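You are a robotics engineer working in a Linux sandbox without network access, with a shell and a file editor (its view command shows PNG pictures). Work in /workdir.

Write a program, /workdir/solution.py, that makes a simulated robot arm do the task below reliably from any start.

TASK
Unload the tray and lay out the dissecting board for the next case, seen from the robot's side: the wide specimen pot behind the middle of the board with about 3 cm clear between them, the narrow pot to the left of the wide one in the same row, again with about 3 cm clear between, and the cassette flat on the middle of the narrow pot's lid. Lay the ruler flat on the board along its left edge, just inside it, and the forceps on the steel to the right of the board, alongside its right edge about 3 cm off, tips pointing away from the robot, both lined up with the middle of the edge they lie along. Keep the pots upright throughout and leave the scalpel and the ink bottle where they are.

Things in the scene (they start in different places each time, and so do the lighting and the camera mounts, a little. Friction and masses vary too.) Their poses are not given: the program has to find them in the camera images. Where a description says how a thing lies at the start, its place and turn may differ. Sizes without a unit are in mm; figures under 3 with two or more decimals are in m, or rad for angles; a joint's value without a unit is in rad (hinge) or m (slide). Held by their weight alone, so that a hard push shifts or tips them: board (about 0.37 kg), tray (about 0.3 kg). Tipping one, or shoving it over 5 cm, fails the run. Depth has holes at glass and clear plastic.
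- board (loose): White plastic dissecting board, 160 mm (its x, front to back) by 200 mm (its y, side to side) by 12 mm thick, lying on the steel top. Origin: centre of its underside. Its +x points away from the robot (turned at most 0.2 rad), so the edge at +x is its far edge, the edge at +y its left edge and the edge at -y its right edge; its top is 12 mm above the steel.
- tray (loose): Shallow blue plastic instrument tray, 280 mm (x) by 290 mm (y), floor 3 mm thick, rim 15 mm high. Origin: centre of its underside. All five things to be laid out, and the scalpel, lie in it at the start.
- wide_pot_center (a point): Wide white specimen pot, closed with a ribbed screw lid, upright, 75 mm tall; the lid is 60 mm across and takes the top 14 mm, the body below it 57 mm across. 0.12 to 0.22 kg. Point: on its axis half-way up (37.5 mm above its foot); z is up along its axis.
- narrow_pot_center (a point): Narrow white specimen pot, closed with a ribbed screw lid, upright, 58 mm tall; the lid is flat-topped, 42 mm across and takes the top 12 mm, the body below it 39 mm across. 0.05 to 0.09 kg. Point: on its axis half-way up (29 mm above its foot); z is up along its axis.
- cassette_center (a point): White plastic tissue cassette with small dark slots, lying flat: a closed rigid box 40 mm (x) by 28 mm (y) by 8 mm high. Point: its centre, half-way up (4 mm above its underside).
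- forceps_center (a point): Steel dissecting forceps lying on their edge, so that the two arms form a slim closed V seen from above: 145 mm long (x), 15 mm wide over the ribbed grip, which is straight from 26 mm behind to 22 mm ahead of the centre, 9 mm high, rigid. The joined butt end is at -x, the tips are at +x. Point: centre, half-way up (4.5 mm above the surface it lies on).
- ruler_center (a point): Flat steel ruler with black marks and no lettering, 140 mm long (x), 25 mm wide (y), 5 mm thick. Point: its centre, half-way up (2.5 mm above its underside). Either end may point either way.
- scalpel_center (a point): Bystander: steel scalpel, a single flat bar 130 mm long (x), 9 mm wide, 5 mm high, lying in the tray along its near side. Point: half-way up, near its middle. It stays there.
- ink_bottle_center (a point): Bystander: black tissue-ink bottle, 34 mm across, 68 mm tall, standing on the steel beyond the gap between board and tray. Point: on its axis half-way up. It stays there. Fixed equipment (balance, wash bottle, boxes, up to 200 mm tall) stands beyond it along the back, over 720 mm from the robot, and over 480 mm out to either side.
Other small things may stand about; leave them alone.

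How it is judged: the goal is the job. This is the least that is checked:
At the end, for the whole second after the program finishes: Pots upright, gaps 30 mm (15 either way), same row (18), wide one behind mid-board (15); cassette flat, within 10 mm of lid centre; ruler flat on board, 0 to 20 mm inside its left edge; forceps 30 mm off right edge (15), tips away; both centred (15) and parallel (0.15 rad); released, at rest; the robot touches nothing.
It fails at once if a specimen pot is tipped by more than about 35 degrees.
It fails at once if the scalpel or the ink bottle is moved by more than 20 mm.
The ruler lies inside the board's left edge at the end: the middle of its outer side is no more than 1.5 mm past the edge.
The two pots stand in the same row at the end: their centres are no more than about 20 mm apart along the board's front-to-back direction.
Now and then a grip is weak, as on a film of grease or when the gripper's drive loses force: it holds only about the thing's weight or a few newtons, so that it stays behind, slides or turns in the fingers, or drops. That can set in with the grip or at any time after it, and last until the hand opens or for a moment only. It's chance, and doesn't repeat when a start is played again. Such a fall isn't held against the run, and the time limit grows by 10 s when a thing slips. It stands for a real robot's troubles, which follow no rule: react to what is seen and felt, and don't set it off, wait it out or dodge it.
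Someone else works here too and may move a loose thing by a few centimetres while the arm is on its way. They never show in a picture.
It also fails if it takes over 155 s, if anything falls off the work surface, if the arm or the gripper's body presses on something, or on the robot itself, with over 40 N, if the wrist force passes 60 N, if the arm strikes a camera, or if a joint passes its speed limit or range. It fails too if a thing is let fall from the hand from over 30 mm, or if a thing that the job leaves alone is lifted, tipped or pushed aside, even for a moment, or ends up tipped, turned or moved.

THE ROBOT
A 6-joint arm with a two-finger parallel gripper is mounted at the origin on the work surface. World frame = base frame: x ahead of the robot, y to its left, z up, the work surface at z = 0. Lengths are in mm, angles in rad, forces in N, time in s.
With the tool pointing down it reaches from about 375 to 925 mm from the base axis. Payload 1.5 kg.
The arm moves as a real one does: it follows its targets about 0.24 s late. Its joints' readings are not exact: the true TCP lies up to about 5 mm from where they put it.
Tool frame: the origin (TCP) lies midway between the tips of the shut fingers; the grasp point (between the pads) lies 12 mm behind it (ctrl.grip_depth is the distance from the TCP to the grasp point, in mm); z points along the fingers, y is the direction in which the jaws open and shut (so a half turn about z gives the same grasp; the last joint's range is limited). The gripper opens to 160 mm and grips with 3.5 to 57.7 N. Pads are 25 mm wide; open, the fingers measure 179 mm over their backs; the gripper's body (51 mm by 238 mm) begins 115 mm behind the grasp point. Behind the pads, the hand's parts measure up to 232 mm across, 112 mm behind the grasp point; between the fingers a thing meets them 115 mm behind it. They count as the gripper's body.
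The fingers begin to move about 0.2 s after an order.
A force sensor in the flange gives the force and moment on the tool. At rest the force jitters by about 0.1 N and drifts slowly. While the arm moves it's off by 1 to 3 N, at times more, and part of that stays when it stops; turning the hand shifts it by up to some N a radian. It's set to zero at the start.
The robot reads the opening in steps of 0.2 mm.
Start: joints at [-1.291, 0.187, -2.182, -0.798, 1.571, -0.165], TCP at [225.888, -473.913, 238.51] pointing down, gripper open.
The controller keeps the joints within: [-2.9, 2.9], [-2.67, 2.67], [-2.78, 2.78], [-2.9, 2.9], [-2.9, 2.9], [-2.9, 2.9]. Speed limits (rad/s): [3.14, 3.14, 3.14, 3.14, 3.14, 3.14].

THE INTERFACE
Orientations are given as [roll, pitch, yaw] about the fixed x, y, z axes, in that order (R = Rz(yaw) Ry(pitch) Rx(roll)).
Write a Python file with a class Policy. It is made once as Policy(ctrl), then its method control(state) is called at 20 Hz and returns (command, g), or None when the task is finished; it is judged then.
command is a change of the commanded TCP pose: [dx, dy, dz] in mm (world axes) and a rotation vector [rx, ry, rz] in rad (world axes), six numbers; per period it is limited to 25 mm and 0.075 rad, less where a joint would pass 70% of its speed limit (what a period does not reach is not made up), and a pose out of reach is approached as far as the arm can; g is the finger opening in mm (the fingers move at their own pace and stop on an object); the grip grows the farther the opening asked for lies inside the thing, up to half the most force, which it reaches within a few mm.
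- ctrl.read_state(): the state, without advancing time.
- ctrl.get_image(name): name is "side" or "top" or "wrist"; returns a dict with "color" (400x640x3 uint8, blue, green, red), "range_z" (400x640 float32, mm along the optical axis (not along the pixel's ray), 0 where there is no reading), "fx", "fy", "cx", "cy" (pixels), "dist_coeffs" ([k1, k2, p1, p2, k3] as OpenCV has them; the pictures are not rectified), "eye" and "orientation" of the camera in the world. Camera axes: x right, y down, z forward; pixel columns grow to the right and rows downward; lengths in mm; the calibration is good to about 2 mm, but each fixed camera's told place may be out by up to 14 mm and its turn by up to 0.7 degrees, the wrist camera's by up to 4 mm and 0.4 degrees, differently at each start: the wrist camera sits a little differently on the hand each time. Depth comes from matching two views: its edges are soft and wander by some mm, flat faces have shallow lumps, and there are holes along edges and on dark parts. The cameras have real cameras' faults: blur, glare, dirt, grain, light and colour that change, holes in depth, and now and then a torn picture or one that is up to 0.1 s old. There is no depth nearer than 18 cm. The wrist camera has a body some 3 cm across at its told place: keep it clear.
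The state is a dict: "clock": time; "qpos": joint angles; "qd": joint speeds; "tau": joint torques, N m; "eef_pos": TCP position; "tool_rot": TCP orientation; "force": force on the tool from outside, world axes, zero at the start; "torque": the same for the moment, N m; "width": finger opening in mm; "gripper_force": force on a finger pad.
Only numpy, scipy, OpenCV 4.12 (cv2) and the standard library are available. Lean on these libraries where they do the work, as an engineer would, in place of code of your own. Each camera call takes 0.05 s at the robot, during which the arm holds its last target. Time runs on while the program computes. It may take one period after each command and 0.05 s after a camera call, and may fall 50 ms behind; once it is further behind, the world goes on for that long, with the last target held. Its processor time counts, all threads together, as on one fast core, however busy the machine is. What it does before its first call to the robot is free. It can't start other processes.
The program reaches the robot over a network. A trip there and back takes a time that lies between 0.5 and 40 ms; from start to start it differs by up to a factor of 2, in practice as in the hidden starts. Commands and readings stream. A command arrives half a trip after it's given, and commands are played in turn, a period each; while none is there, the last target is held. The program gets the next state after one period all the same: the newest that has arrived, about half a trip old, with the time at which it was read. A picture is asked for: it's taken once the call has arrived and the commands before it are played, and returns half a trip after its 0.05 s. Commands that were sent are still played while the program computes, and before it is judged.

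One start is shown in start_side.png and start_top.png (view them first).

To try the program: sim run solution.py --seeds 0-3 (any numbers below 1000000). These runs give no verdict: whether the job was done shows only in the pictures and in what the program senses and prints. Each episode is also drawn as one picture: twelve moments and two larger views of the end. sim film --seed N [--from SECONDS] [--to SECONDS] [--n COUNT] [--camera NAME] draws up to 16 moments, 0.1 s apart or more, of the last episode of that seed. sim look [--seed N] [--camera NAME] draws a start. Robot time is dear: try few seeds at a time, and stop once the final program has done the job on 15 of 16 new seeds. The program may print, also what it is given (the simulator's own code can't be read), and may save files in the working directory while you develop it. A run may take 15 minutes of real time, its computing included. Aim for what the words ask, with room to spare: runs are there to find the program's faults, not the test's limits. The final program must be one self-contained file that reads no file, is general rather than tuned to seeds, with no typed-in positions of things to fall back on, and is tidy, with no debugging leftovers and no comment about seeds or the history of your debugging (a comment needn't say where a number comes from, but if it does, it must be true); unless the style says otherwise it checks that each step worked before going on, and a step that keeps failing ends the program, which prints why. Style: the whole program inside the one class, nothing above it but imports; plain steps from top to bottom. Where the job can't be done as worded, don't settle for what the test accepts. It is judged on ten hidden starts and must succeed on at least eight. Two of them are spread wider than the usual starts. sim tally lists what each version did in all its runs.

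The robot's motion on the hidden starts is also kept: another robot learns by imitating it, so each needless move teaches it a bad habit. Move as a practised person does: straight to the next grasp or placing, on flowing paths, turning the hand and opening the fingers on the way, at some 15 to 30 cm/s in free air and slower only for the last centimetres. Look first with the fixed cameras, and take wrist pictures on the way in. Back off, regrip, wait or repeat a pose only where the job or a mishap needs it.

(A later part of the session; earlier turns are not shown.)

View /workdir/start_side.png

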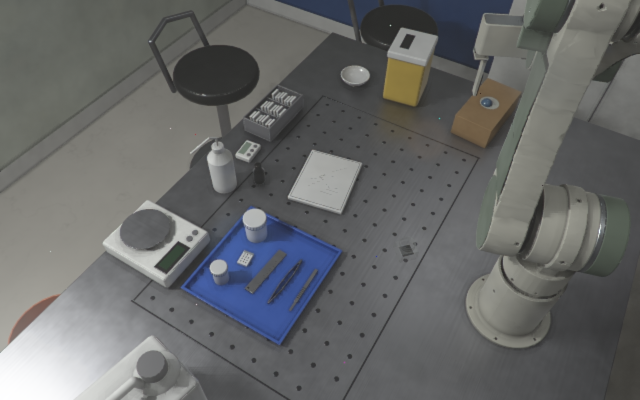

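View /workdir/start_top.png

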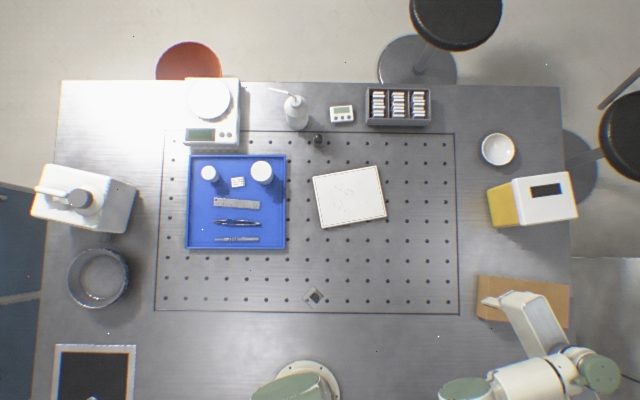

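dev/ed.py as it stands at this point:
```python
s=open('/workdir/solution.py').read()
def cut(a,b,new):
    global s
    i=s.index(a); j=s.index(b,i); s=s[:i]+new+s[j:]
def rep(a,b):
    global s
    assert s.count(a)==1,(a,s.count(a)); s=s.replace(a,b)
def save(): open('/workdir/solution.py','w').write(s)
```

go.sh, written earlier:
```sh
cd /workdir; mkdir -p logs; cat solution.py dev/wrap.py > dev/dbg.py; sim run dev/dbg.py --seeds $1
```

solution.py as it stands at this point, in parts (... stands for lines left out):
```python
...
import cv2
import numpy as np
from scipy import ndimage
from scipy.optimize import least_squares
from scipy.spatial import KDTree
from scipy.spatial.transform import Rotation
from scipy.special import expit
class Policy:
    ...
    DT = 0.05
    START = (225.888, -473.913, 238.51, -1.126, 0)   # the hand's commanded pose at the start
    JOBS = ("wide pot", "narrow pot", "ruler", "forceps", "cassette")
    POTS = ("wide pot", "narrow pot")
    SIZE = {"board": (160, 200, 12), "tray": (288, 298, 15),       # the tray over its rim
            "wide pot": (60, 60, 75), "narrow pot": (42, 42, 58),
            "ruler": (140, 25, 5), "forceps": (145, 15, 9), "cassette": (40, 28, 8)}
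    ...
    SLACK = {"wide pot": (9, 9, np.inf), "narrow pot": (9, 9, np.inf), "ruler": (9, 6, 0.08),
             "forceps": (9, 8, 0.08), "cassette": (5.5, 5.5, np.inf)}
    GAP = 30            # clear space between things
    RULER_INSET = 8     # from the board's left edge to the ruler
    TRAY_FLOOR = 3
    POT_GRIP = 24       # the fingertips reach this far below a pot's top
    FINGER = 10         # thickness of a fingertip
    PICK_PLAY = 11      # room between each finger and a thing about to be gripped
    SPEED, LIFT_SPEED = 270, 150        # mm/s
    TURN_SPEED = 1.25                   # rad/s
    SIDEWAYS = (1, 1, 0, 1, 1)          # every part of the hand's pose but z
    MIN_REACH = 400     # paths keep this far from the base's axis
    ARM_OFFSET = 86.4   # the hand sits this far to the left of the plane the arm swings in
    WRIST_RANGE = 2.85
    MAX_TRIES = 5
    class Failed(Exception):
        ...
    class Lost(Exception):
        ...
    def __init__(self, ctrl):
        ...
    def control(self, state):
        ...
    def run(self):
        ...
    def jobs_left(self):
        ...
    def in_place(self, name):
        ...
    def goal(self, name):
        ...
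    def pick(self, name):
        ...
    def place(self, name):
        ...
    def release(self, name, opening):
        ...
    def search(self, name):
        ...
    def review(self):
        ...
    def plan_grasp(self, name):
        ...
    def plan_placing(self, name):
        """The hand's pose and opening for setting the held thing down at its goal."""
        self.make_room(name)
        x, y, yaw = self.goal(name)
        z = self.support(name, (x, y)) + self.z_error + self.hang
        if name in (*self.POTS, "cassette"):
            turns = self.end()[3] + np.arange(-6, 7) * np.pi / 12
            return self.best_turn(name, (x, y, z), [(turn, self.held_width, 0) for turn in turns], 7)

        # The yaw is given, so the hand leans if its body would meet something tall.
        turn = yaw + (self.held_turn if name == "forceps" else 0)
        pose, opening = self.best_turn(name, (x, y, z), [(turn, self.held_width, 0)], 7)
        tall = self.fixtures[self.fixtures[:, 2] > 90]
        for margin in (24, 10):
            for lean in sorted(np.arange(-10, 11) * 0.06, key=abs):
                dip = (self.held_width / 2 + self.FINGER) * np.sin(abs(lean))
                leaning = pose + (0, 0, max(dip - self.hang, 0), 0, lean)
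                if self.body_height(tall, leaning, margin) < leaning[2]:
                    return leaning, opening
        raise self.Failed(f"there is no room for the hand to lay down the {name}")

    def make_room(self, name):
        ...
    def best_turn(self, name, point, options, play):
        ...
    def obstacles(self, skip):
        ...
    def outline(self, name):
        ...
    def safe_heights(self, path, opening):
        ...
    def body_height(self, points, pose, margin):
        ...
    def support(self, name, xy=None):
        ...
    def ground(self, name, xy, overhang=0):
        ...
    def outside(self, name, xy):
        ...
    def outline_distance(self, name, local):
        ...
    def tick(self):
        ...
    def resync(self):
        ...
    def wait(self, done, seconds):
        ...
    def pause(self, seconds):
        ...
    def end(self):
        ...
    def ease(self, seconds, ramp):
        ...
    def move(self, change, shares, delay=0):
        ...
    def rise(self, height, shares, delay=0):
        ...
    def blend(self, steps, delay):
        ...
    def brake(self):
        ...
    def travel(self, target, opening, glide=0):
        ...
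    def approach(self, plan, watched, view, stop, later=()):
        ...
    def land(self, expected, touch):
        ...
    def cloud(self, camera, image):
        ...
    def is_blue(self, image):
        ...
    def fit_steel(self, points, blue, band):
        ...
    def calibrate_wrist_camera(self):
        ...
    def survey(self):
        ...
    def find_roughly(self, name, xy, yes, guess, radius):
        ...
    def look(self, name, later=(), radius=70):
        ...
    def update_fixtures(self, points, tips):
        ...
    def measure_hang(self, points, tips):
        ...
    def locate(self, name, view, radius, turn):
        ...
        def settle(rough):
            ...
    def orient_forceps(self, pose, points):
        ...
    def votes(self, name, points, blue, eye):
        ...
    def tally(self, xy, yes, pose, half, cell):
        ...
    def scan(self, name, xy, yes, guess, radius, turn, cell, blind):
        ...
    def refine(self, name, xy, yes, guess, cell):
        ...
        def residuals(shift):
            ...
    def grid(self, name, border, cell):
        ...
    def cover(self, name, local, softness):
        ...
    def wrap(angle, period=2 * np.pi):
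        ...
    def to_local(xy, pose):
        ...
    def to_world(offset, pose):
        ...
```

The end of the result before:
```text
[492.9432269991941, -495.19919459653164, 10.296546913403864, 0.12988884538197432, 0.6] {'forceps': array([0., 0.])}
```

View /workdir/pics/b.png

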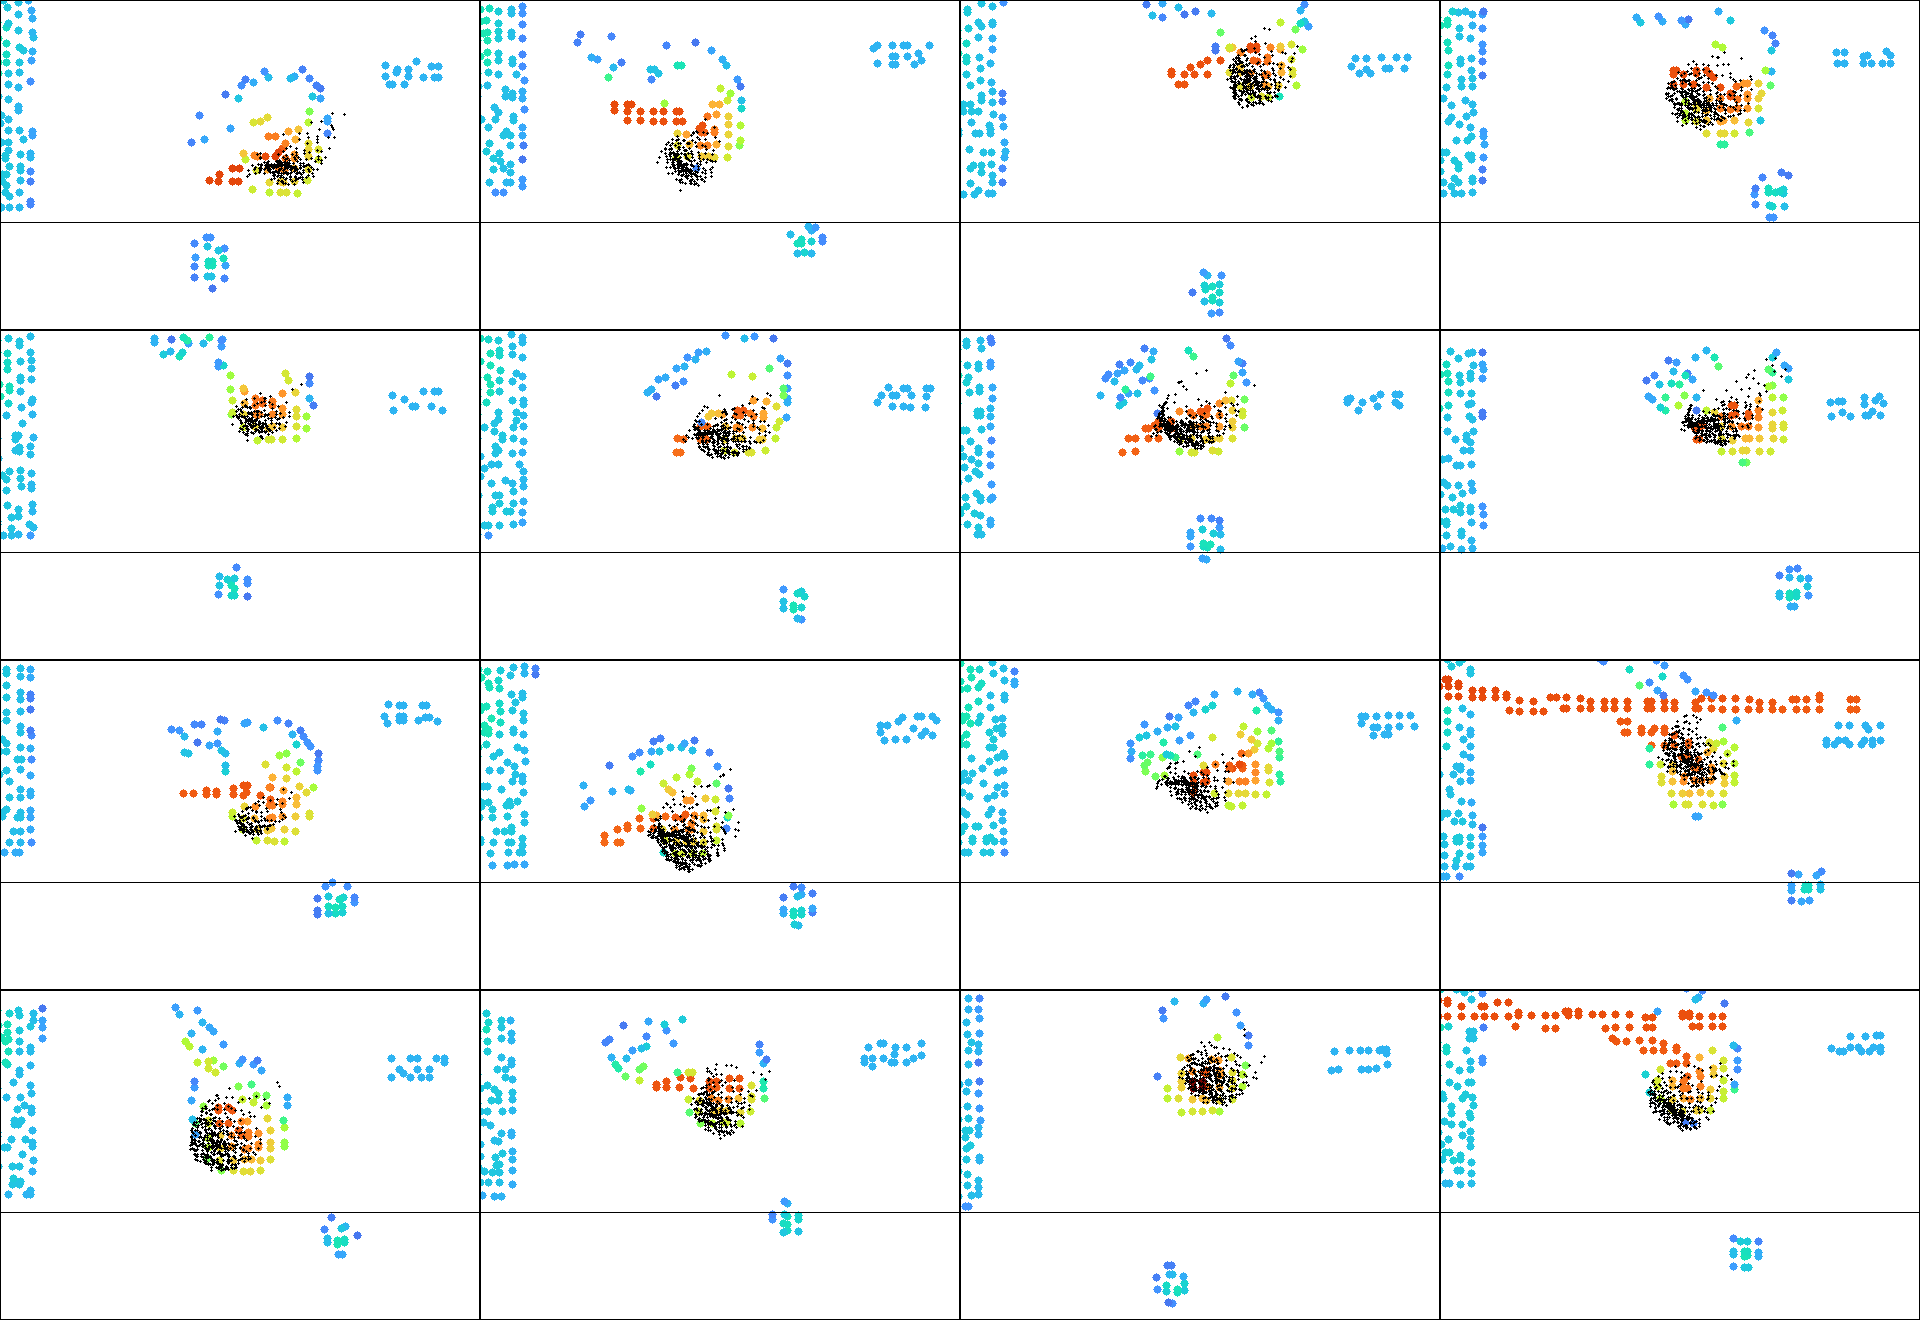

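```bash
cd /workdir/dev && python3 - <<'E'
from ed import *
rep("np.arange(-10, 11) * 0.06","np.arange(-12, 13) * 0.06")
save()
E
cd ..; mv logs/* old/; sh dev/go.sh 103; tail -22 logs/*.txt; sim film --seed 103 --from 29 --to 36 --n 12 --camera side
```

```text
seed 103: ran (46.32 s, 0.12 s of it while the program computed)
  peaks (forces smoothed over 0.04 s; joint_speed as a share of its limit): {'wrist_N': 10.68, 'joint_speed': 0.53}; upsets: ['board was moved 18 mm at 1.5 s']
  printed:
    The board is laid out.
    final {'wide pot': [1.5, -0.1], 'narrow pot': [-0.4, 0.3], 'ruler': ([-0.8, -1.6], 0.0), 'forceps': ([3.8, -4.6], 0.01), 'cassette': [-0.4, 0.5]} tips 4.0
    tray [ 0.1   1.19 -0.  ] lean 0.60 weak [] key 4093_11915 looks 23 searches 0 picks 5 aborts 1
seed 103 drawn, picture: /workdir/pics/film_57_103.png
1 run
 32.10    #17 board OK [ 476.07 -362.07    0.15] d [ 0.74 -1.09  0.02]  mis 0.00 seen 0.37 3ms 
 33.27 landed dz -0.1 [-4.22  7.01  5.63] hang 2.0 zerr 0.4 plane -0.3
 33.52 pick cassette
 34.12    #18 board no [ 476.07 -362.07    0.15] d [0. 0. 0.]  mis 0.00 seen 0.14 3ms 
 34.12 ends 0.0(0) 6.0(83) z 45
 34.12    #18 forceps OK [ 497.52 -497.92    0.14] d [ 0.92 -1.91 -0.01]  mis 0.11 seen 0.53 11ms tips 3.9
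 37.93    #19 tray OK [473.1  160.38   0.04] d [-0.7   4.99 -0.  ]  mis 0.03 seen 0.40 10ms 
 37.93    #19 cassette OK [549.43 167.75  -1.58] d [-0.21  1.62  0.  ]  mis 0.02 seen 1.00 13ms 
 38.75 landed dz 1.8 [-0.36  1.94  0.08] hang 0.0 zerr 0.4 plane -0.6
 39.15 picked True w 39.524 F 28.9 hang 2.0 [549.43 167.75   5.42  -0.01   0.  ] [0.27 0.03 0.47]
 41.45    #20 board OK [ 475.65 -359.46    0.13] d [-0.42  2.61 -0.02]  mis 0.03 seen 0.38 3ms 
 41.45    #20 narrow pot OK [ 604.23 -261.9     0.44] d [-1.88 -0.1   0.  ]  mis 0.03 seen 0.69 8ms 
 42.82 landed dz 1.2 [-2.1   2.39  6.67] hang 2.0 zerr 0.4 plane 0.3
 43.67    #21 board no [ 475.65 -359.46    0.13] d [0. 0. 0.]  mis 0.01 seen 0.22 7ms 
 43.67    #21 cassette OK [ 603.82 -261.43   -1.59] d [-0.41  0.47 -0.01]  mis 0.01 seen 1.00 11ms 
 44.68    #22 board OK [ 475.01 -361.07    0.13] d [-0.64 -1.61  0.  ]  mis 0.00 seen 0.97 7ms 
 44.80    #22 wide pot OK [ 613.73 -341.79    0.44] d [-1.28 -0.33  0.  ]  mis 0.00 seen 0.99 7ms 
 44.85    #22 narrow pot OK [ 607.42 -262.12    0.44] d [ 3.19 -0.22  0.  ]  mis 0.10 seen 0.98 2ms 
 44.90    #22 ruler OK [ 463.33 -281.87    3.28] d [-1.44  0.41  0.  ]  mis 0.02 seen 0.99 10ms 
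 44.95 ends 0.0(0) 6.1(25) z 209
 44.95    #22 forceps OK [ 493.47 -498.06    0.16] d [-4.05 -0.14  0.02]  mis 0.06 seen 0.71 13ms tips 4.0
 45.00    #22 cassette OK [ 604.19 -261.82   -1.55] d [ 0.38 -0.4   0.04]  mis 0.05 seen 0.98 5ms 
picture: /workdir/pics/part_0_103.png
```

View /workdir/pics/part_0_103.png

```bash
cd /workdir; cat dev/tr.py; python3 dev/tr.py 4093_11915 30 38.5
```

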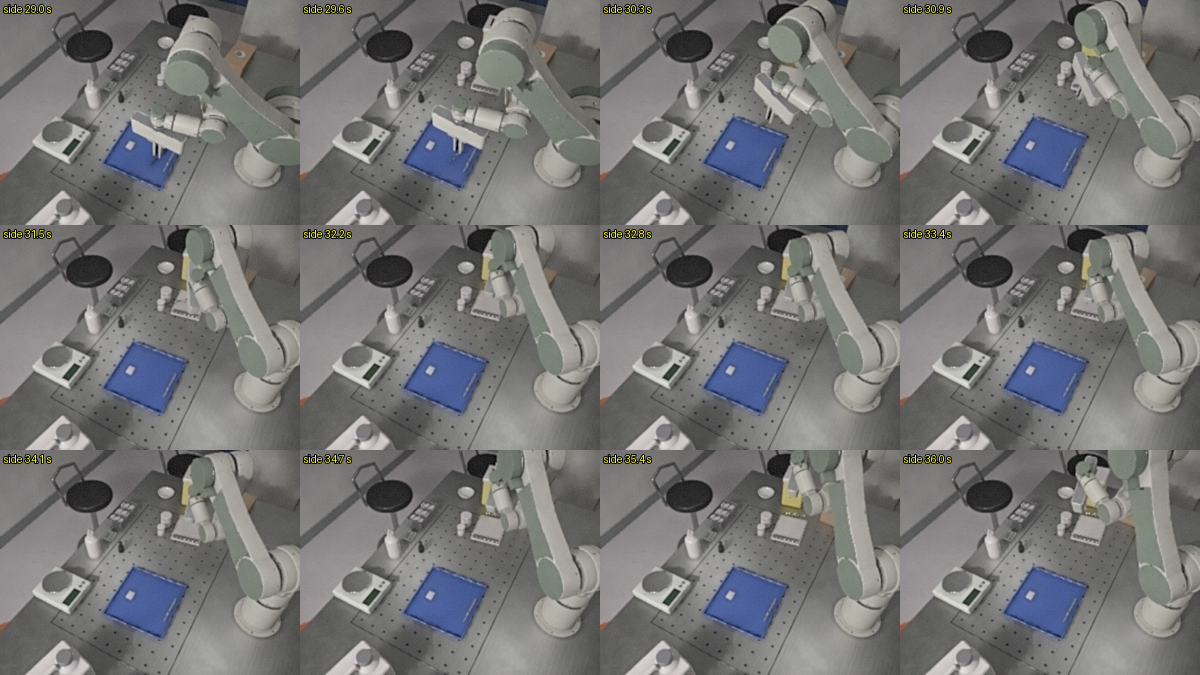

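```text
import sys; from lib import *
np.set_printoptions(precision=2,suppress=True,linewidth=200)
log=pickle.load(open('/workdir/logs/%s.pkl'%sys.argv[1],'rb'))[0]
for a,b in zip(sys.argv[2::2],sys.argv[3::2]):
  for p,g,st,h in log:
    if float(a)<=st['clock']<=float(b): print('%.2f'%st['clock'],p,'%.0f'%g,st['eef_pos'],st['force'],'%.1f %.1f'%(st['width'],st['gripper_force']),h)
  print()
30.00 [433.21 -10.58  62.22   1.16   0.15] 5 [425.83  70.38  62.41] [-2.91  1.12 -0.82] 14.7 28.8 forceps
30.05 [434.84 -23.86  62.22   1.13   0.17] 5 [427.4   57.42  62.58] [-3.1   0.94 -1.48] 14.7 28.8 forceps
30.10 [436.48 -37.14  62.22   1.11   0.18] 5 [429.    44.31  62.65] [-3.35  1.83 -0.58] 14.7 28.8 forceps
30.15 [438.11 -50.42  62.22   1.08   0.19] 5 [430.65  31.14  62.69] [-2.47  1.36 -0.96] 14.7 28.8 forceps
30.20 [439.74 -63.7   62.22   1.05   0.2 ] 5 [432.31  17.92  62.7 ] [-2.97  2.74 -2.26] 14.7 28.8 forceps
30.25 [441.37 -76.98  62.22   1.02   0.21] 5 [433.98   4.68  62.71] [-2.57  1.46 -1.16] 14.7 28.8 forceps
30.30 [443.   -90.27  62.22   0.99   0.23] 5 [435.66  -8.59  62.71] [-2.57  1.91 -1.04] 14.7 28.8 forceps
30.35 [ 444.63 -103.55   62.22    0.96    0.24] 5 [437.3  -21.87  62.71] [-2.16  2.6   0.21] 14.7 28.8 forceps
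30.40 [ 446.27 -116.83   62.22    0.94    0.25] 5 [438.4  -35.04  62.61] [-2.86  1.6  -0.02] 14.7 28.8 forceps
30.45 [ 447.9  -130.11   62.22    0.91    0.26] 5 [439.76 -48.18  62.52] [-2.64  2.81 -0.95] 14.7 28.8 forceps
30.50 [ 449.53 -143.39   62.22    0.88    0.28] 5 [441.38 -61.47  62.53] [-1.95  1.56 -0.23] 14.7 28.8 forceps
30.55 [ 451.16 -156.67   62.22    0.85    0.29] 5 [443.07 -74.76  62.53] [-1.91  1.76 -0.58] 14.7 28.8 forceps
30.60 [ 452.79 -169.96   62.22    0.82    0.3 ] 5 [444.74 -88.04  62.54] [-2.47  2.61 -1.47] 14.7 28.8 forceps
30.65 [ 454.42 -183.24   62.22    0.79    0.31] 5 [ 446.37 -101.33   62.53] [-1.87  2.17 -0.9 ] 14.7 28.8 forceps
30.70 [ 456.06 -196.52   62.22    0.77    0.32] 5 [ 448.   -114.6    62.52] [-2.54  2.2  -0.97] 14.7 28.8 forceps
30.75 [ 457.69 -209.8    62.22    0.74    0.34] 5 [ 449.61 -127.88   62.5 ] [-1.03  2.4   0.05] 14.7 28.8 forceps
30.80 [ 459.32 -223.08   62.22    0.71    0.35] 5 [ 451.22 -141.15   62.48] [-2.39  2.35 -0.78] 14.7 28.8 forceps
30.85 [ 460.95 -236.36   62.22    0.68    0.36] 5 [ 452.82 -154.42   62.46] [-1.57  2.79 -0.51] 14.7 28.8 forceps
30.90 [ 462.58 -249.65   62.22    0.65    0.37] 5 [ 454.41 -167.68   62.43] [-0.78  1.82 -1.12] 14.7 28.8 forceps
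30.95 [ 464.21 -262.93   62.22    0.62    0.39] 5 [ 456.01 -180.95   62.41] [-1.83  1.24 -1.04] 14.7 28.8 forceps
31.00 [ 465.85 -276.21   62.22    0.6     0.4 ] 5 [ 457.82 -194.32   62.73] [-2.1   2.49 -0.98] 14.7 28.8 forceps
31.05 [ 467.48 -289.49   62.22    0.57    0.41] 5 [ 459.57 -207.7    62.99] [-1.57  1.94  0.04] 14.7 28.8 forceps
31.10 [ 469.11 -302.77   62.22    0.54    0.42] 5 [ 461.1  -220.92   62.86] [-2.83  2.68 -0.71] 14.7 28.8 forceps
31.15 [ 470.74 -316.05   62.22    0.51    0.43] 5 [ 462.65 -234.15   62.78] [-2.64  2.61 -0.65] 14.7 28.8 forceps
31.20 [ 472.37 -329.34   62.22    0.48    0.45] 5 [ 464.22 -247.39   62.73] [-2.37  2.59 -0.63] 14.7 28.8 forceps
31.25 [ 474.   -342.62   62.22    0.45    0.46] 5 [ 465.78 -260.63   62.66] [-1.13  2.51 -0.8 ] 14.7 28.8 forceps
31.30 [ 475.64 -355.9    62.22    0.43    0.47] 5 [ 467.35 -273.86   62.59] [-0.02  2.57 -1.01] 14.7 28.8 forceps
31.35 [ 477.27 -369.18   62.22    0.4     0.48] 5 [ 468.91 -287.09   62.51] [-1.88  2.83 -0.97] 14.7 28.8 forceps
31.40 [ 478.9  -382.46   62.22    0.37    0.5 ] 5 [ 470.48 -300.32   62.42] [-1.65  3.15 -1.39] 14.7 28.8 forceps
31.45 [ 480.53 -395.74   62.22    0.34    0.51] 5 [ 472.04 -313.54   62.32] [-1.61  2.27 -0.84] 14.7 28.8 forceps
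31.50 [ 482.16 -409.03   62.22    0.31    0.52] 5 [ 473.61 -326.75   62.21] [-1.48  2.93 -0.99] 14.7 28.8 forceps
31.55 [ 483.79 -422.31   62.22    0.28    0.53] 5 [ 475.17 -339.97   62.09] [-1.83  3.16 -1.99] 14.7 28.8 forceps
31.60 [ 485.43 -435.59   62.22    0.26    0.54] 5 [ 476.74 -353.18   61.97] [-1.68  2.58 -1.5 ] 14.7 28.8 forceps
31.65 [ 487.03 -448.68   62.22    0.23    0.56] 5 [ 478.31 -366.38   61.83] [-0.88  1.55 -0.73] 14.7 28.8 forceps
31.70 [ 488.56 -461.06   62.22    0.2     0.57] 5 [ 479.88 -379.59   61.69] [-1.14  2.13 -0.  ] 14.7 28.8 forceps
31.75 [ 489.91 -472.07   62.04    0.18    0.58] 5 [ 481.46 -392.79   61.53] [ 0.32  2.18 -0.42] 14.7 28.8 forceps
31.80 [ 491.01 -481.07   61.23    0.16    0.59] 5 [ 483.03 -405.98   61.37] [-0.92  1.6  -0.69] 14.7 28.8 forceps
31.85 [ 491.83 -487.72   59.35    0.15    0.59] 5 [ 484.61 -419.09   61.21] [-1.03  1.99 -2.01] 14.7 28.8 forceps
31.90 [ 492.35 -491.99   56.23    0.14    0.6 ] 5 [ 486.15 -431.93   61.08] [-2.2   1.75 -1.07] 14.7 28.8 forceps
31.95 [ 492.63 -494.27   52.04    0.13    0.6 ] 5 [ 487.66 -444.21   60.98] [-0.89  2.91 -1.21] 14.7 28.8 forceps
32.00 [ 492.74 -495.16   47.22    0.13    0.6 ] 5 [ 489.07 -455.5    60.78] [-0.23  1.22 -0.37] 14.7 28.8 forceps
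32.05 [ 492.77 -495.36   42.4     0.13    0.6 ] 5 [ 490.33 -465.39   60.25] [-0.36  1.07 -1.31] 14.7 28.8 forceps
32.10 [ 492.93 -495.38   38.      0.13    0.6 ] 5 [ 491.36 -473.56   59.05] [-0.57  0.7  -0.84] 14.7 28.8 forceps
32.22 [ 493.57 -495.49   33.99    0.13    0.6 ] 5 [ 492.7  -485.5    52.64] [-0.78  1.38 -1.35] 14.7 28.8 forceps
32.27 [ 494.69 -495.68   30.19    0.14    0.6 ] 5 [ 492.62 -488.02   48.69] [-1.07  1.75 -2.05] 14.7 28.8 forceps
32.32 [ 495.81 -495.87   26.39    0.15    0.6 ] 5 [ 492.49 -489.77   45.43] [-1.24  1.66 -1.43] 14.7 28.8 forceps
32.37 [ 496.44 -495.98   22.55    0.15    0.6 ] 5 [ 492.68 -491.19   42.57] [-0.7   1.62 -1.6 ] 14.7 28.8 forceps
32.42 [ 496.6  -496.     18.69    0.15    0.6 ] 5 [ 493.07 -492.26   39.59] [-1.03  1.47 -1.27] 14.7 28.8 forceps
32.47 [ 496.6  -496.     15.03    0.15    0.6 ] 5 [ 493.58 -493.26   36.54] [-0.74  1.7  -1.09] 14.7 28.8 forceps
32.52 [ 496.6  -496.     12.04    0.15    0.6 ] 5 [ 494.25 -494.05   33.21] [-0.66  2.07 -1.18] 14.7 28.8 forceps
32.57 [ 496.6  -496.     10.11    0.15    0.6 ] 5 [ 494.9  -494.6    29.55] [-0.86  1.3  -1.31] 14.7 28.8 forceps
32.62 [ 496.6  -496.      9.23    0.15    0.6 ] 5 [ 495.39 -494.99   25.78] [-0.92  1.65 -0.76] 14.7 28.8 forceps
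32.67 [ 496.6  -496.      9.02    0.15    0.6 ] 5 [ 495.72 -495.24   22.03] [-1.4   1.54 -1.54] 14.7 28.8 forceps
32.72 [ 496.6  -496.      9.02    0.15    0.6 ] 5 [ 495.89 -495.37   18.44] [-0.83  1.38 -1.43] 14.7 28.8 forceps
32.77 [ 496.6  -496.      9.02    0.15    0.6 ] 5 [ 495.97 -495.41   15.3 ] [-0.64  2.01 -2.17] 14.7 28.8 forceps
32.82 [ 496.6  -496.      9.02    0.15    0.6 ] 5 [ 496.03 -495.44   12.91] [-0.69  2.23 -2.01] 14.7 28.8 forceps
32.87 [ 496.6  -496.      9.02    0.15    0.6 ] 5 [ 496.12 -495.52   11.36] [-1.04  2.05 -2.24] 14.7 28.8 forceps
32.92 [ 496.6  -496.      8.62    0.15    0.6 ] 5 [ 496.26 -495.66   10.55] [-0.74  1.73 -1.96] 14.7 28.8 forceps
32.97 [ 496.6  -496.      8.22    0.15    0.6 ] 5 [ 496.43 -495.82   10.21] [-1.05  1.88 -1.28] 14.7 29.0 forceps
33.02 [ 496.6  -496.      8.22    0.15    0.6 ] 5 [ 496.55 -496.01   10.21] [-1.31  2.08 -1.02] 14.7 29.2 forceps
33.07 [ 496.6  -496.      8.22    0.15    0.6 ] 5 [ 496.67 -496.15   10.2 ] [-1.24  2.36  0.09] 14.7 29.4 forceps
33.12 [ 496.6  -496.      8.22    0.15    0.6 ] 5 [ 496.74 -496.25   10.18] [-1.57  2.75  0.39] 14.7 29.8 forceps
33.17 [ 496.6  -496.     10.34    0.15    0.6 ] 5 [ 496.77 -496.31   10.16] [-2.68  4.37  2.48] 14.7 30.6 forceps
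33.22 [ 496.6  -496.     11.26    0.15    0.6 ] 5 [ 496.79 -496.33   10.13] [-3.69  5.69  4.48] 14.7 31.3 forceps
33.27 [ 496.6  -496.     13.66    0.15    0.6 ] 22 [ 496.8  -496.35   10.12] [-4.22  7.01  5.63] 14.7 31.9 None
33.32 [ 496.6  -496.     13.66    0.15    0.6 ] 22 [ 496.79 -496.34   10.11] [-4.03  7.05  5.76] 14.7 32.0 None
33.37 [ 496.6  -496.     13.66    0.15    0.6 ] 22 [ 496.79 -496.34   10.13] [-3.97  6.8   4.88] 14.7 31.5 None
33.42 [ 496.6  -496.     13.66    0.15    0.6 ] 22 [ 496.82 -496.33   10.21] [-2.39  2.91 -0.1 ] 14.7 29.6 None
33.47 [ 496.6  -496.     13.66    0.15    0.6 ] 22 [ 496.92 -496.18   10.41] [-0.83  2.15 -1.5 ] 14.7 28.8 None
33.52 [ 496.6  -496.     13.92    0.15    0.6 ] 22 [ 496.89 -496.16   11.35] [-0.97  1.56 -0.77] 16.9 0.1 None
33.57 [ 496.6  -496.     15.1     0.15    0.6 ] 22 [ 497.04 -496.23   12.45] [-0.69  1.74 -0.76] 20.0 0.0 None
33.62 [ 496.6  -496.     17.82    0.15    0.6 ] 22 [ 496.99 -496.3    13.08] [-1.07  1.52 -0.24] 21.2 0.0 None
33.67 [ 496.6  -496.     22.37    0.15    0.6 ] 22 [ 496.88 -496.25   13.3 ] [-0.89  1.64 -0.69] 21.4 0.0 None
33.72 [ 496.6  -496.     28.47    0.15    0.6 ] 22 [ 496.83 -496.07   13.42] [-0.97  1.69 -0.93] 21.7 0.0 None
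33.77 [ 496.6  -496.     35.47    0.15    0.6 ] 22 [ 496.66 -495.89   13.7 ] [-0.97  1.78 -0.97] 21.7 0.0 None
33.82 [ 496.6  -496.     42.74    0.15    0.6 ] 22 [ 496.38 -495.78   14.59] [-0.85  1.69 -1.1 ] 21.7 0.0 None
33.87 [ 496.6  -496.     50.02    0.15    0.6 ] 22 [ 496.21 -495.63   16.57] [-0.99  1.6  -1.94] 21.7 0.0 None
33.92 [ 496.6  -496.     57.29    0.15    0.6 ] 22 [ 496.19 -495.56   19.98] [ 0.04  1.39 -2.09] 21.7 0.0 None
33.97 [ 496.6  -496.     64.56    0.15    0.6 ] 22 [ 496.24 -495.68   24.86] [-1.3   2.25 -2.37] 21.7 0.0 None
34.02 [ 496.6  -496.     71.83    0.15    0.6 ] 22 [ 496.4  -495.93   30.88] [-0.78  1.68 -1.15] 21.7 0.0 None
34.07 [ 496.6  -496.     79.11    0.15    0.6 ] 22 [ 496.64 -496.14   37.6 ] [-0.23  1.95 -1.04] 21.7 0.0 None
34.12 [ 496.6  -496.     86.38    0.15    0.6 ] 22 [ 496.84 -496.31   44.6 ] [-0.02  2.05 -1.15] 21.7 0.0 None
34.23 [ 496.6  -496.     93.65    0.15    0.6 ] 22 [ 496.98 -496.49   61.14] [-0.65  2.67 -1.58] 21.7 0.0 None
34.28 [ 496.6  -496.    100.92    0.15    0.6 ] 22 [ 497.3  -496.78   68.27] [-0.82  2.33 -0.32] 21.7 0.0 None
34.33 [ 496.6  -496.    108.2     0.15    0.6 ] 22 [ 497.4  -496.89   73.6 ] [-0.46  2.03  0.02] 21.7 0.0 None
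34.38 [ 496.6  -496.    115.47    0.15    0.6 ] 22 [ 496.85 -496.45   77.3 ] [-0.97  2.05 -1.8 ] 21.7 0.0 None
34.43 [ 496.6  -496.    122.74    0.15    0.6 ] 22 [ 496.47 -496.05   81.79] [-1.29  2.2  -1.85] 21.7 0.0 None
34.48 [ 496.6  -496.    130.01    0.15    0.6 ] 22 [ 496.4  -495.88   87.6 ] [-0.46  2.26 -1.8 ] 21.7 0.0 None
34.53 [ 496.6  -496.    137.29    0.15    0.6 ] 22 [ 496.4  -495.94   94.2 ] [-0.73  2.09 -1.76] 21.7 0.0 None
34.58 [ 496.6  -496.    144.56    0.15    0.6 ] 22 [ 496.42 -496.02  101.17] [-0.8   2.43 -1.  ] 21.7 0.0 None
34.63 [ 496.6  -496.    151.83    0.15    0.6 ] 22 [ 496.5  -496.03  108.29] [-1.09  1.69 -1.26] 21.7 0.0 None
34.68 [ 496.6  -496.    159.1     0.15    0.6 ] 22 [ 496.52 -496.03  115.47] [-0.55  1.74 -1.42] 21.7 0.0 None
34.73 [ 496.6  -496.    166.38    0.15    0.6 ] 22 [ 496.49 -496.05  122.68] [-0.83  1.76 -1.59] 21.7 0.0 None
34.78 [ 496.6  -496.    173.65    0.15    0.6 ] 22 [ 496.47 -496.03  129.9 ] [-1.06  1.31 -0.66] 21.7 0.0 None
34.83 [ 496.6  -496.    180.92    0.15    0.6 ] 22 [ 496.47 -495.99  137.15] [-0.88  1.25 -0.82] 21.7 0.0 None
34.88 [ 496.6  -496.    188.19    0.15    0.6 ] 22 [ 496.43 -495.97  144.4 ] [-0.98  1.71 -0.46] 21.7 0.0 None
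34.93 [ 496.6  -496.    195.46    0.15    0.6 ] 22 [ 496.38 -495.95  151.65] [-0.63  1.49 -0.61] 21.7 0.0 None
34.98 [ 496.62 -495.81  202.74    0.15    0.6 ] 22 [ 496.36 -495.9   158.9 ] [-0.25  1.33 -1.32] 21.7 0.0 None
35.03 [ 496.69 -494.92  209.74    0.15    0.6 ] 22 [ 496.33 -495.86  166.15] [-1.38  2.19 -1.74] 21.7 0.0 None
35.08 [ 496.87 -492.65  215.84    0.15    0.6 ] 22 [ 496.27 -495.84  173.42] [-1.07  1.89 -1.79] 21.7 0.0 None
35.13 [ 497.21 -488.39  220.39    0.15    0.59] 22 [ 496.23 -495.78  180.66] [-1.12  0.83 -1.14] 21.7 0.0 None
35.18 [ 497.75 -481.76  222.98    0.15    0.59] 22 [ 496.15 -495.69  187.89] [-0.9   1.9  -0.11] 21.7 0.0 None
35.23 [ 498.46 -472.78  223.59    0.15    0.58] 22 [ 495.94 -495.51  195.07] [-0.37  1.58 -1.18] 21.7 0.0 None
35.28 [ 499.34 -461.81  222.52    0.14    0.57] 22 [ 495.54 -495.01  202.04] [-0.9   1.66 -0.71] 21.7 0.0 None
35.33 [ 500.33 -449.46  220.31    0.14    0.56] 62 [ 495.43 -493.36  208.42] [-1.42  0.68 -0.68] 21.7 0.0 None
35.38 [ 501.38 -436.41  217.33    0.14    0.55] 62 [ 495.69 -490.04  213.75] [-0.56  0.39 -0.78] 21.7 0.0 None
35.43 [ 502.44 -423.17  213.92    0.13    0.53] 62 [ 496.09 -484.99  217.67] [-1.24  0.14 -0.34] 21.7 0.0 None
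35.48 [ 503.5  -409.93  210.37    0.13    0.52] 62 [ 496.68 -478.02  219.98] [-0.69  0.45 -0.09] 21.7 0.0 None
35.53 [ 504.56 -396.68  206.82    0.13    0.51] 62 [ 497.56 -469.17  220.68] [-0.63  0.78 -0.42] 21.7 0.0 None
35.58 [ 505.62 -383.44  203.28    0.12    0.5 ] 62 [ 498.76 -458.61  219.87] [-0.84  1.13 -0.7 ] 24.1 0.0 None
35.63 [ 506.68 -370.2   199.73    0.12    0.49] 62 [ 499.89 -447.05  218.08] [-0.24  1.75 -0.37] 31.3 0.0 None
35.68 [ 507.74 -356.96  196.18    0.12    0.47] 62 [ 500.98 -435.01  215.78] [-1.51  1.27 -0.03] 40.5 0.0 None
35.73 [ 508.8  -343.71  192.64    0.12    0.46] 62 [ 502.11 -422.49  213.02] [-0.47  1.01  0.51] 50.4 0.0 None
35.78 [ 509.86 -330.47  189.09    0.11    0.45] 62 [ 503.25 -409.69  209.96] [-0.49  1.54 -0.39] 57.8 0.0 None
35.83 [ 510.93 -317.23  185.54    0.11    0.44] 62 [ 504.3  -396.81  206.78] [-0.66  1.2  -0.65] 60.5 0.0 None
35.88 [ 511.99 -303.99  182.      0.11    0.43] 62 [ 505.31 -383.88  203.52] [-0.7   0.93 -0.73] 61.5 0.0 None
35.93 [ 513.05 -290.74  178.45    0.1     0.41] 62 [ 506.43 -370.76  200.14] [-0.41  1.21 -0.61] 61.9 0.0 None
35.98 [ 514.11 -277.5   174.91    0.1     0.4 ] 62 [ 507.54 -357.6   196.71] [-0.4   1.49 -1.55] 61.9 0.0 None
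36.03 [ 515.17 -264.26  171.36    0.1     0.39] 62 [ 508.63 -344.43  193.26] [-0.21  1.45 -1.33] 61.9 0.0 None
36.08 [ 516.23 -251.02  167.81    0.09    0.38] 62 [ 509.72 -331.25  189.81] [-0.5   2.53 -0.77] 61.9 0.0 None
36.13 [ 517.29 -237.77  164.27    0.09    0.37] 62 [ 510.81 -318.05  186.32] [-1.86  1.46 -0.66] 61.9 0.0 None
36.18 [ 518.35 -224.53  160.72    0.09    0.35] 62 [ 511.89 -304.85  182.84] [-1.38  1.39 -0.77] 61.9 0.0 None
36.23 [ 519.41 -211.29  157.17    0.08    0.34] 62 [ 512.98 -291.65  179.34] [-0.91  1.33 -0.85] 61.9 0.0 None
36.28 [ 520.47 -198.04  153.63    0.08    0.33] 62 [ 514.06 -278.45  175.85] [-1.11  1.58 -0.55] 61.9 0.0 None
36.33 [ 521.53 -184.8   150.08    0.08    0.32] 62 [ 515.14 -265.25  172.34] [-1.68  1.19 -0.54] 61.9 0.0 None
36.38 [ 522.59 -171.56  146.53    0.07    0.31] 62 [ 516.22 -252.05  168.83] [-1.44  1.77 -0.86] 61.9 0.0 None
36.43 [ 523.65 -158.32  142.99    0.07    0.29] 62 [ 517.3  -238.85  165.32] [-1.07  2.52 -1.06] 61.9 0.0 None
36.48 [ 524.72 -145.07  139.44    0.07    0.28] 62 [ 518.38 -225.65  161.81] [-1.1   1.91 -0.24] 61.9 0.0 None
36.53 [ 525.78 -131.83  135.9     0.06    0.27] 62 [ 519.45 -212.45  158.29] [-0.94  1.46 -0.57] 61.9 0.0 None
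36.58 [ 526.84 -118.59  132.35    0.06    0.26] 62 [ 520.53 -199.25  154.77] [-1.83  1.64 -1.45] 61.9 0.0 None
36.63 [ 527.9  -105.35  128.8     0.06    0.25] 62 [ 521.61 -186.05  151.25] [-1.7   2.08 -1.11] 61.9 0.0 None
36.68 [528.96 -92.1  125.26   0.05   0.23] 62 [ 522.69 -172.86  147.73] [-0.26  1.72 -0.76] 61.9 0.0 None
36.73 [530.02 -78.86 121.71   0.05   0.22] 62 [ 523.75 -159.66  144.25] [-1.08  2.03 -1.5 ] 61.9 0.0 None
36.78 [531.08 -65.62 118.16   0.05   0.21] 62 [ 524.93 -146.52  141.14] [-2.45  1.75 -0.92] 61.9 0.0 None
36.83 [532.14 -52.38 114.62   0.04   0.2 ] 62 [ 526.29 -133.37  138.01] [-2.92  1.44 -0.18] 61.9 0.0 None
36.88 [533.2  -39.13 111.07   0.04   0.19] 62 [ 527.15 -120.16  134.45] [-0.85  1.21 -1.33] 61.9 0.0 None
36.93 [534.26 -25.89 107.52   0.04   0.17] 62 [ 527.63 -106.78  130.53] [-0.85  2.36 -0.52] 61.9 0.0 None
36.98 [535.32 -12.65 103.98   0.03   0.16] 62 [528.4  -93.5  126.76] [-0.34  1.45 -0.85] 61.9 0.0 None
37.03 [536.38   0.6  100.43   0.03   0.15] 62 [529.5  -80.37 123.27] [-1.44  1.73 -0.54] 61.9 0.0 None
37.08 [537.45  13.84  96.89   0.03   0.14] 62 [530.67 -67.21 119.79] [-0.63  1.92 -0.3 ] 61.9 0.0 None
37.13 [538.51  27.08  93.34   0.03   0.13] 62 [531.78 -54.04 116.27] [-1.05  1.96  0.14] 61.9 0.0 None
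37.18 [539.57  40.32  89.79   0.02   0.11] 62 [532.86 -40.86 112.73] [-0.55  1.39  0.26] 61.9 0.0 None
37.23 [540.63  53.57  86.25   0.02   0.1 ] 62 [533.94 -27.68 109.18] [-0.36  1.48  0.22] 61.9 0.0 None
37.28 [541.69  66.81  82.7    0.02   0.09] 62 [535.02 -14.51 105.63] [-0.47  2.54  0.41] 61.9 0.0 None
37.33 [542.75  80.05  79.15   0.01   0.08] 62 [536.11  -1.33 102.08] [-0.44  2.52 -0.76] 61.9 0.0 None
37.38 [543.81  93.29  75.61   0.01   0.07] 62 [537.19  11.85  98.53] [-0.56  2.27 -1.16] 61.9 0.0 None
37.43 [544.87 106.54  72.06   0.01   0.05] 62 [538.28  25.03  94.98] [-0.19  1.67 -0.7 ] 61.9 0.0 None
37.48 [545.92 119.59  68.64   0.     0.04] 62 [539.37  38.21  91.42] [-0.51  1.38  0.05] 61.9 0.0 None
37.53 [546.91 131.94  65.67  -0.     0.03] 62 [540.45  51.4   87.86] [-0.59  1.29  0.17] 61.9 0.0 None
37.58 [547.78 142.91  63.26  -0.     0.02] 62 [541.54  64.58  84.3 ] [-0.25  0.65 -0.05] 61.9 0.0 None
37.63 [548.5  151.89  61.07  -0.     0.01] 62 [542.55  77.75  80.69] [-0.04  0.91 -0.41] 61.9 0.0 None
37.68 [549.03 158.51  58.49  -0.01   0.01] 62 [543.41  90.84  77.02] [-0.6   2.09 -0.1 ] 61.9 0.0 None
37.73 [549.38 162.77  55.03  -0.01   0.  ] 62 [544.14 103.65  73.43] [-0.34  2.   -0.11] 61.9 0.0 None
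37.78 [549.56 165.04  50.56  -0.01   0.  ] 62 [544.87 115.88  70.16] [-0.38  2.04 -0.33] 61.9 0.0 None
37.83 [549.63 165.94  45.42  -0.01   0.  ] 62 [545.72 127.12  67.32] [-0.3   2.84  0.04] 61.9 0.0 None
37.88 [549.64 166.13  40.28  -0.01  -0.  ] 62 [546.59 137.    64.7 ] [-0.44  2.42  0.62] 61.9 0.0 None
37.93 [549.64 166.2   35.6   -0.01  -0.  ] 62 [547.56 145.31  61.99] [-0.55  3.02  0.44] 61.9 0.0 None
38.05 [549.6  166.47  31.35  -0.01  -0.  ] 62 [549.22 157.5   53.25] [0.06 2.39 0.66] 61.9 0.0 None
38.10 [549.54 166.94  27.35  -0.01  -0.  ] 62 [548.78 160.03  48.54] [-0.9   2.02 -0.64] 61.9 0.0 None
38.15 [549.48 167.41  23.4   -0.01  -0.  ] 62 [548.37 161.65  44.7 ] [-1.11  1.58 -1.42] 61.9 0.0 None
38.20 [549.44 167.68  19.42  -0.01  -0.  ] 62 [548.95 162.98  41.76] [-1.74  1.96  0.23] 61.9 0.0 None
38.25 [549.43 167.75  15.42  -0.01   0.  ] 62 [549.56 163.9   38.65] [-0.82  2.1   0.35] 61.9 0.0 None
38.30 [549.43 167.75  11.64  -0.01   0.  ] 62 [549.8  164.64  35.08] [-1.05  1.61 -0.14] 61.9 0.0 None
38.35 [549.43 167.75   8.55  -0.01   0.  ] 62 [549.76 165.35  31.21] [-1.01  1.79 -0.34] 61.9 0.0 None
38.40 [549.43 167.75   6.55  -0.01   0.  ] 62 [549.67 165.96  27.25] [-0.93  1.89 -0.65] 61.9 0.0 None
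38.45 [549.43 167.75   5.64  -0.01   0.  ] 62 [549.6  166.44  23.27] [-0.56  1.51 -0.14] 61.9 0.0 None
38.50 [549.43 167.75   5.42  -0.01   0.  ] 62 [549.52 166.79  19.34] [-0.56  1.61  0.24] 61.9 0.0 None
```

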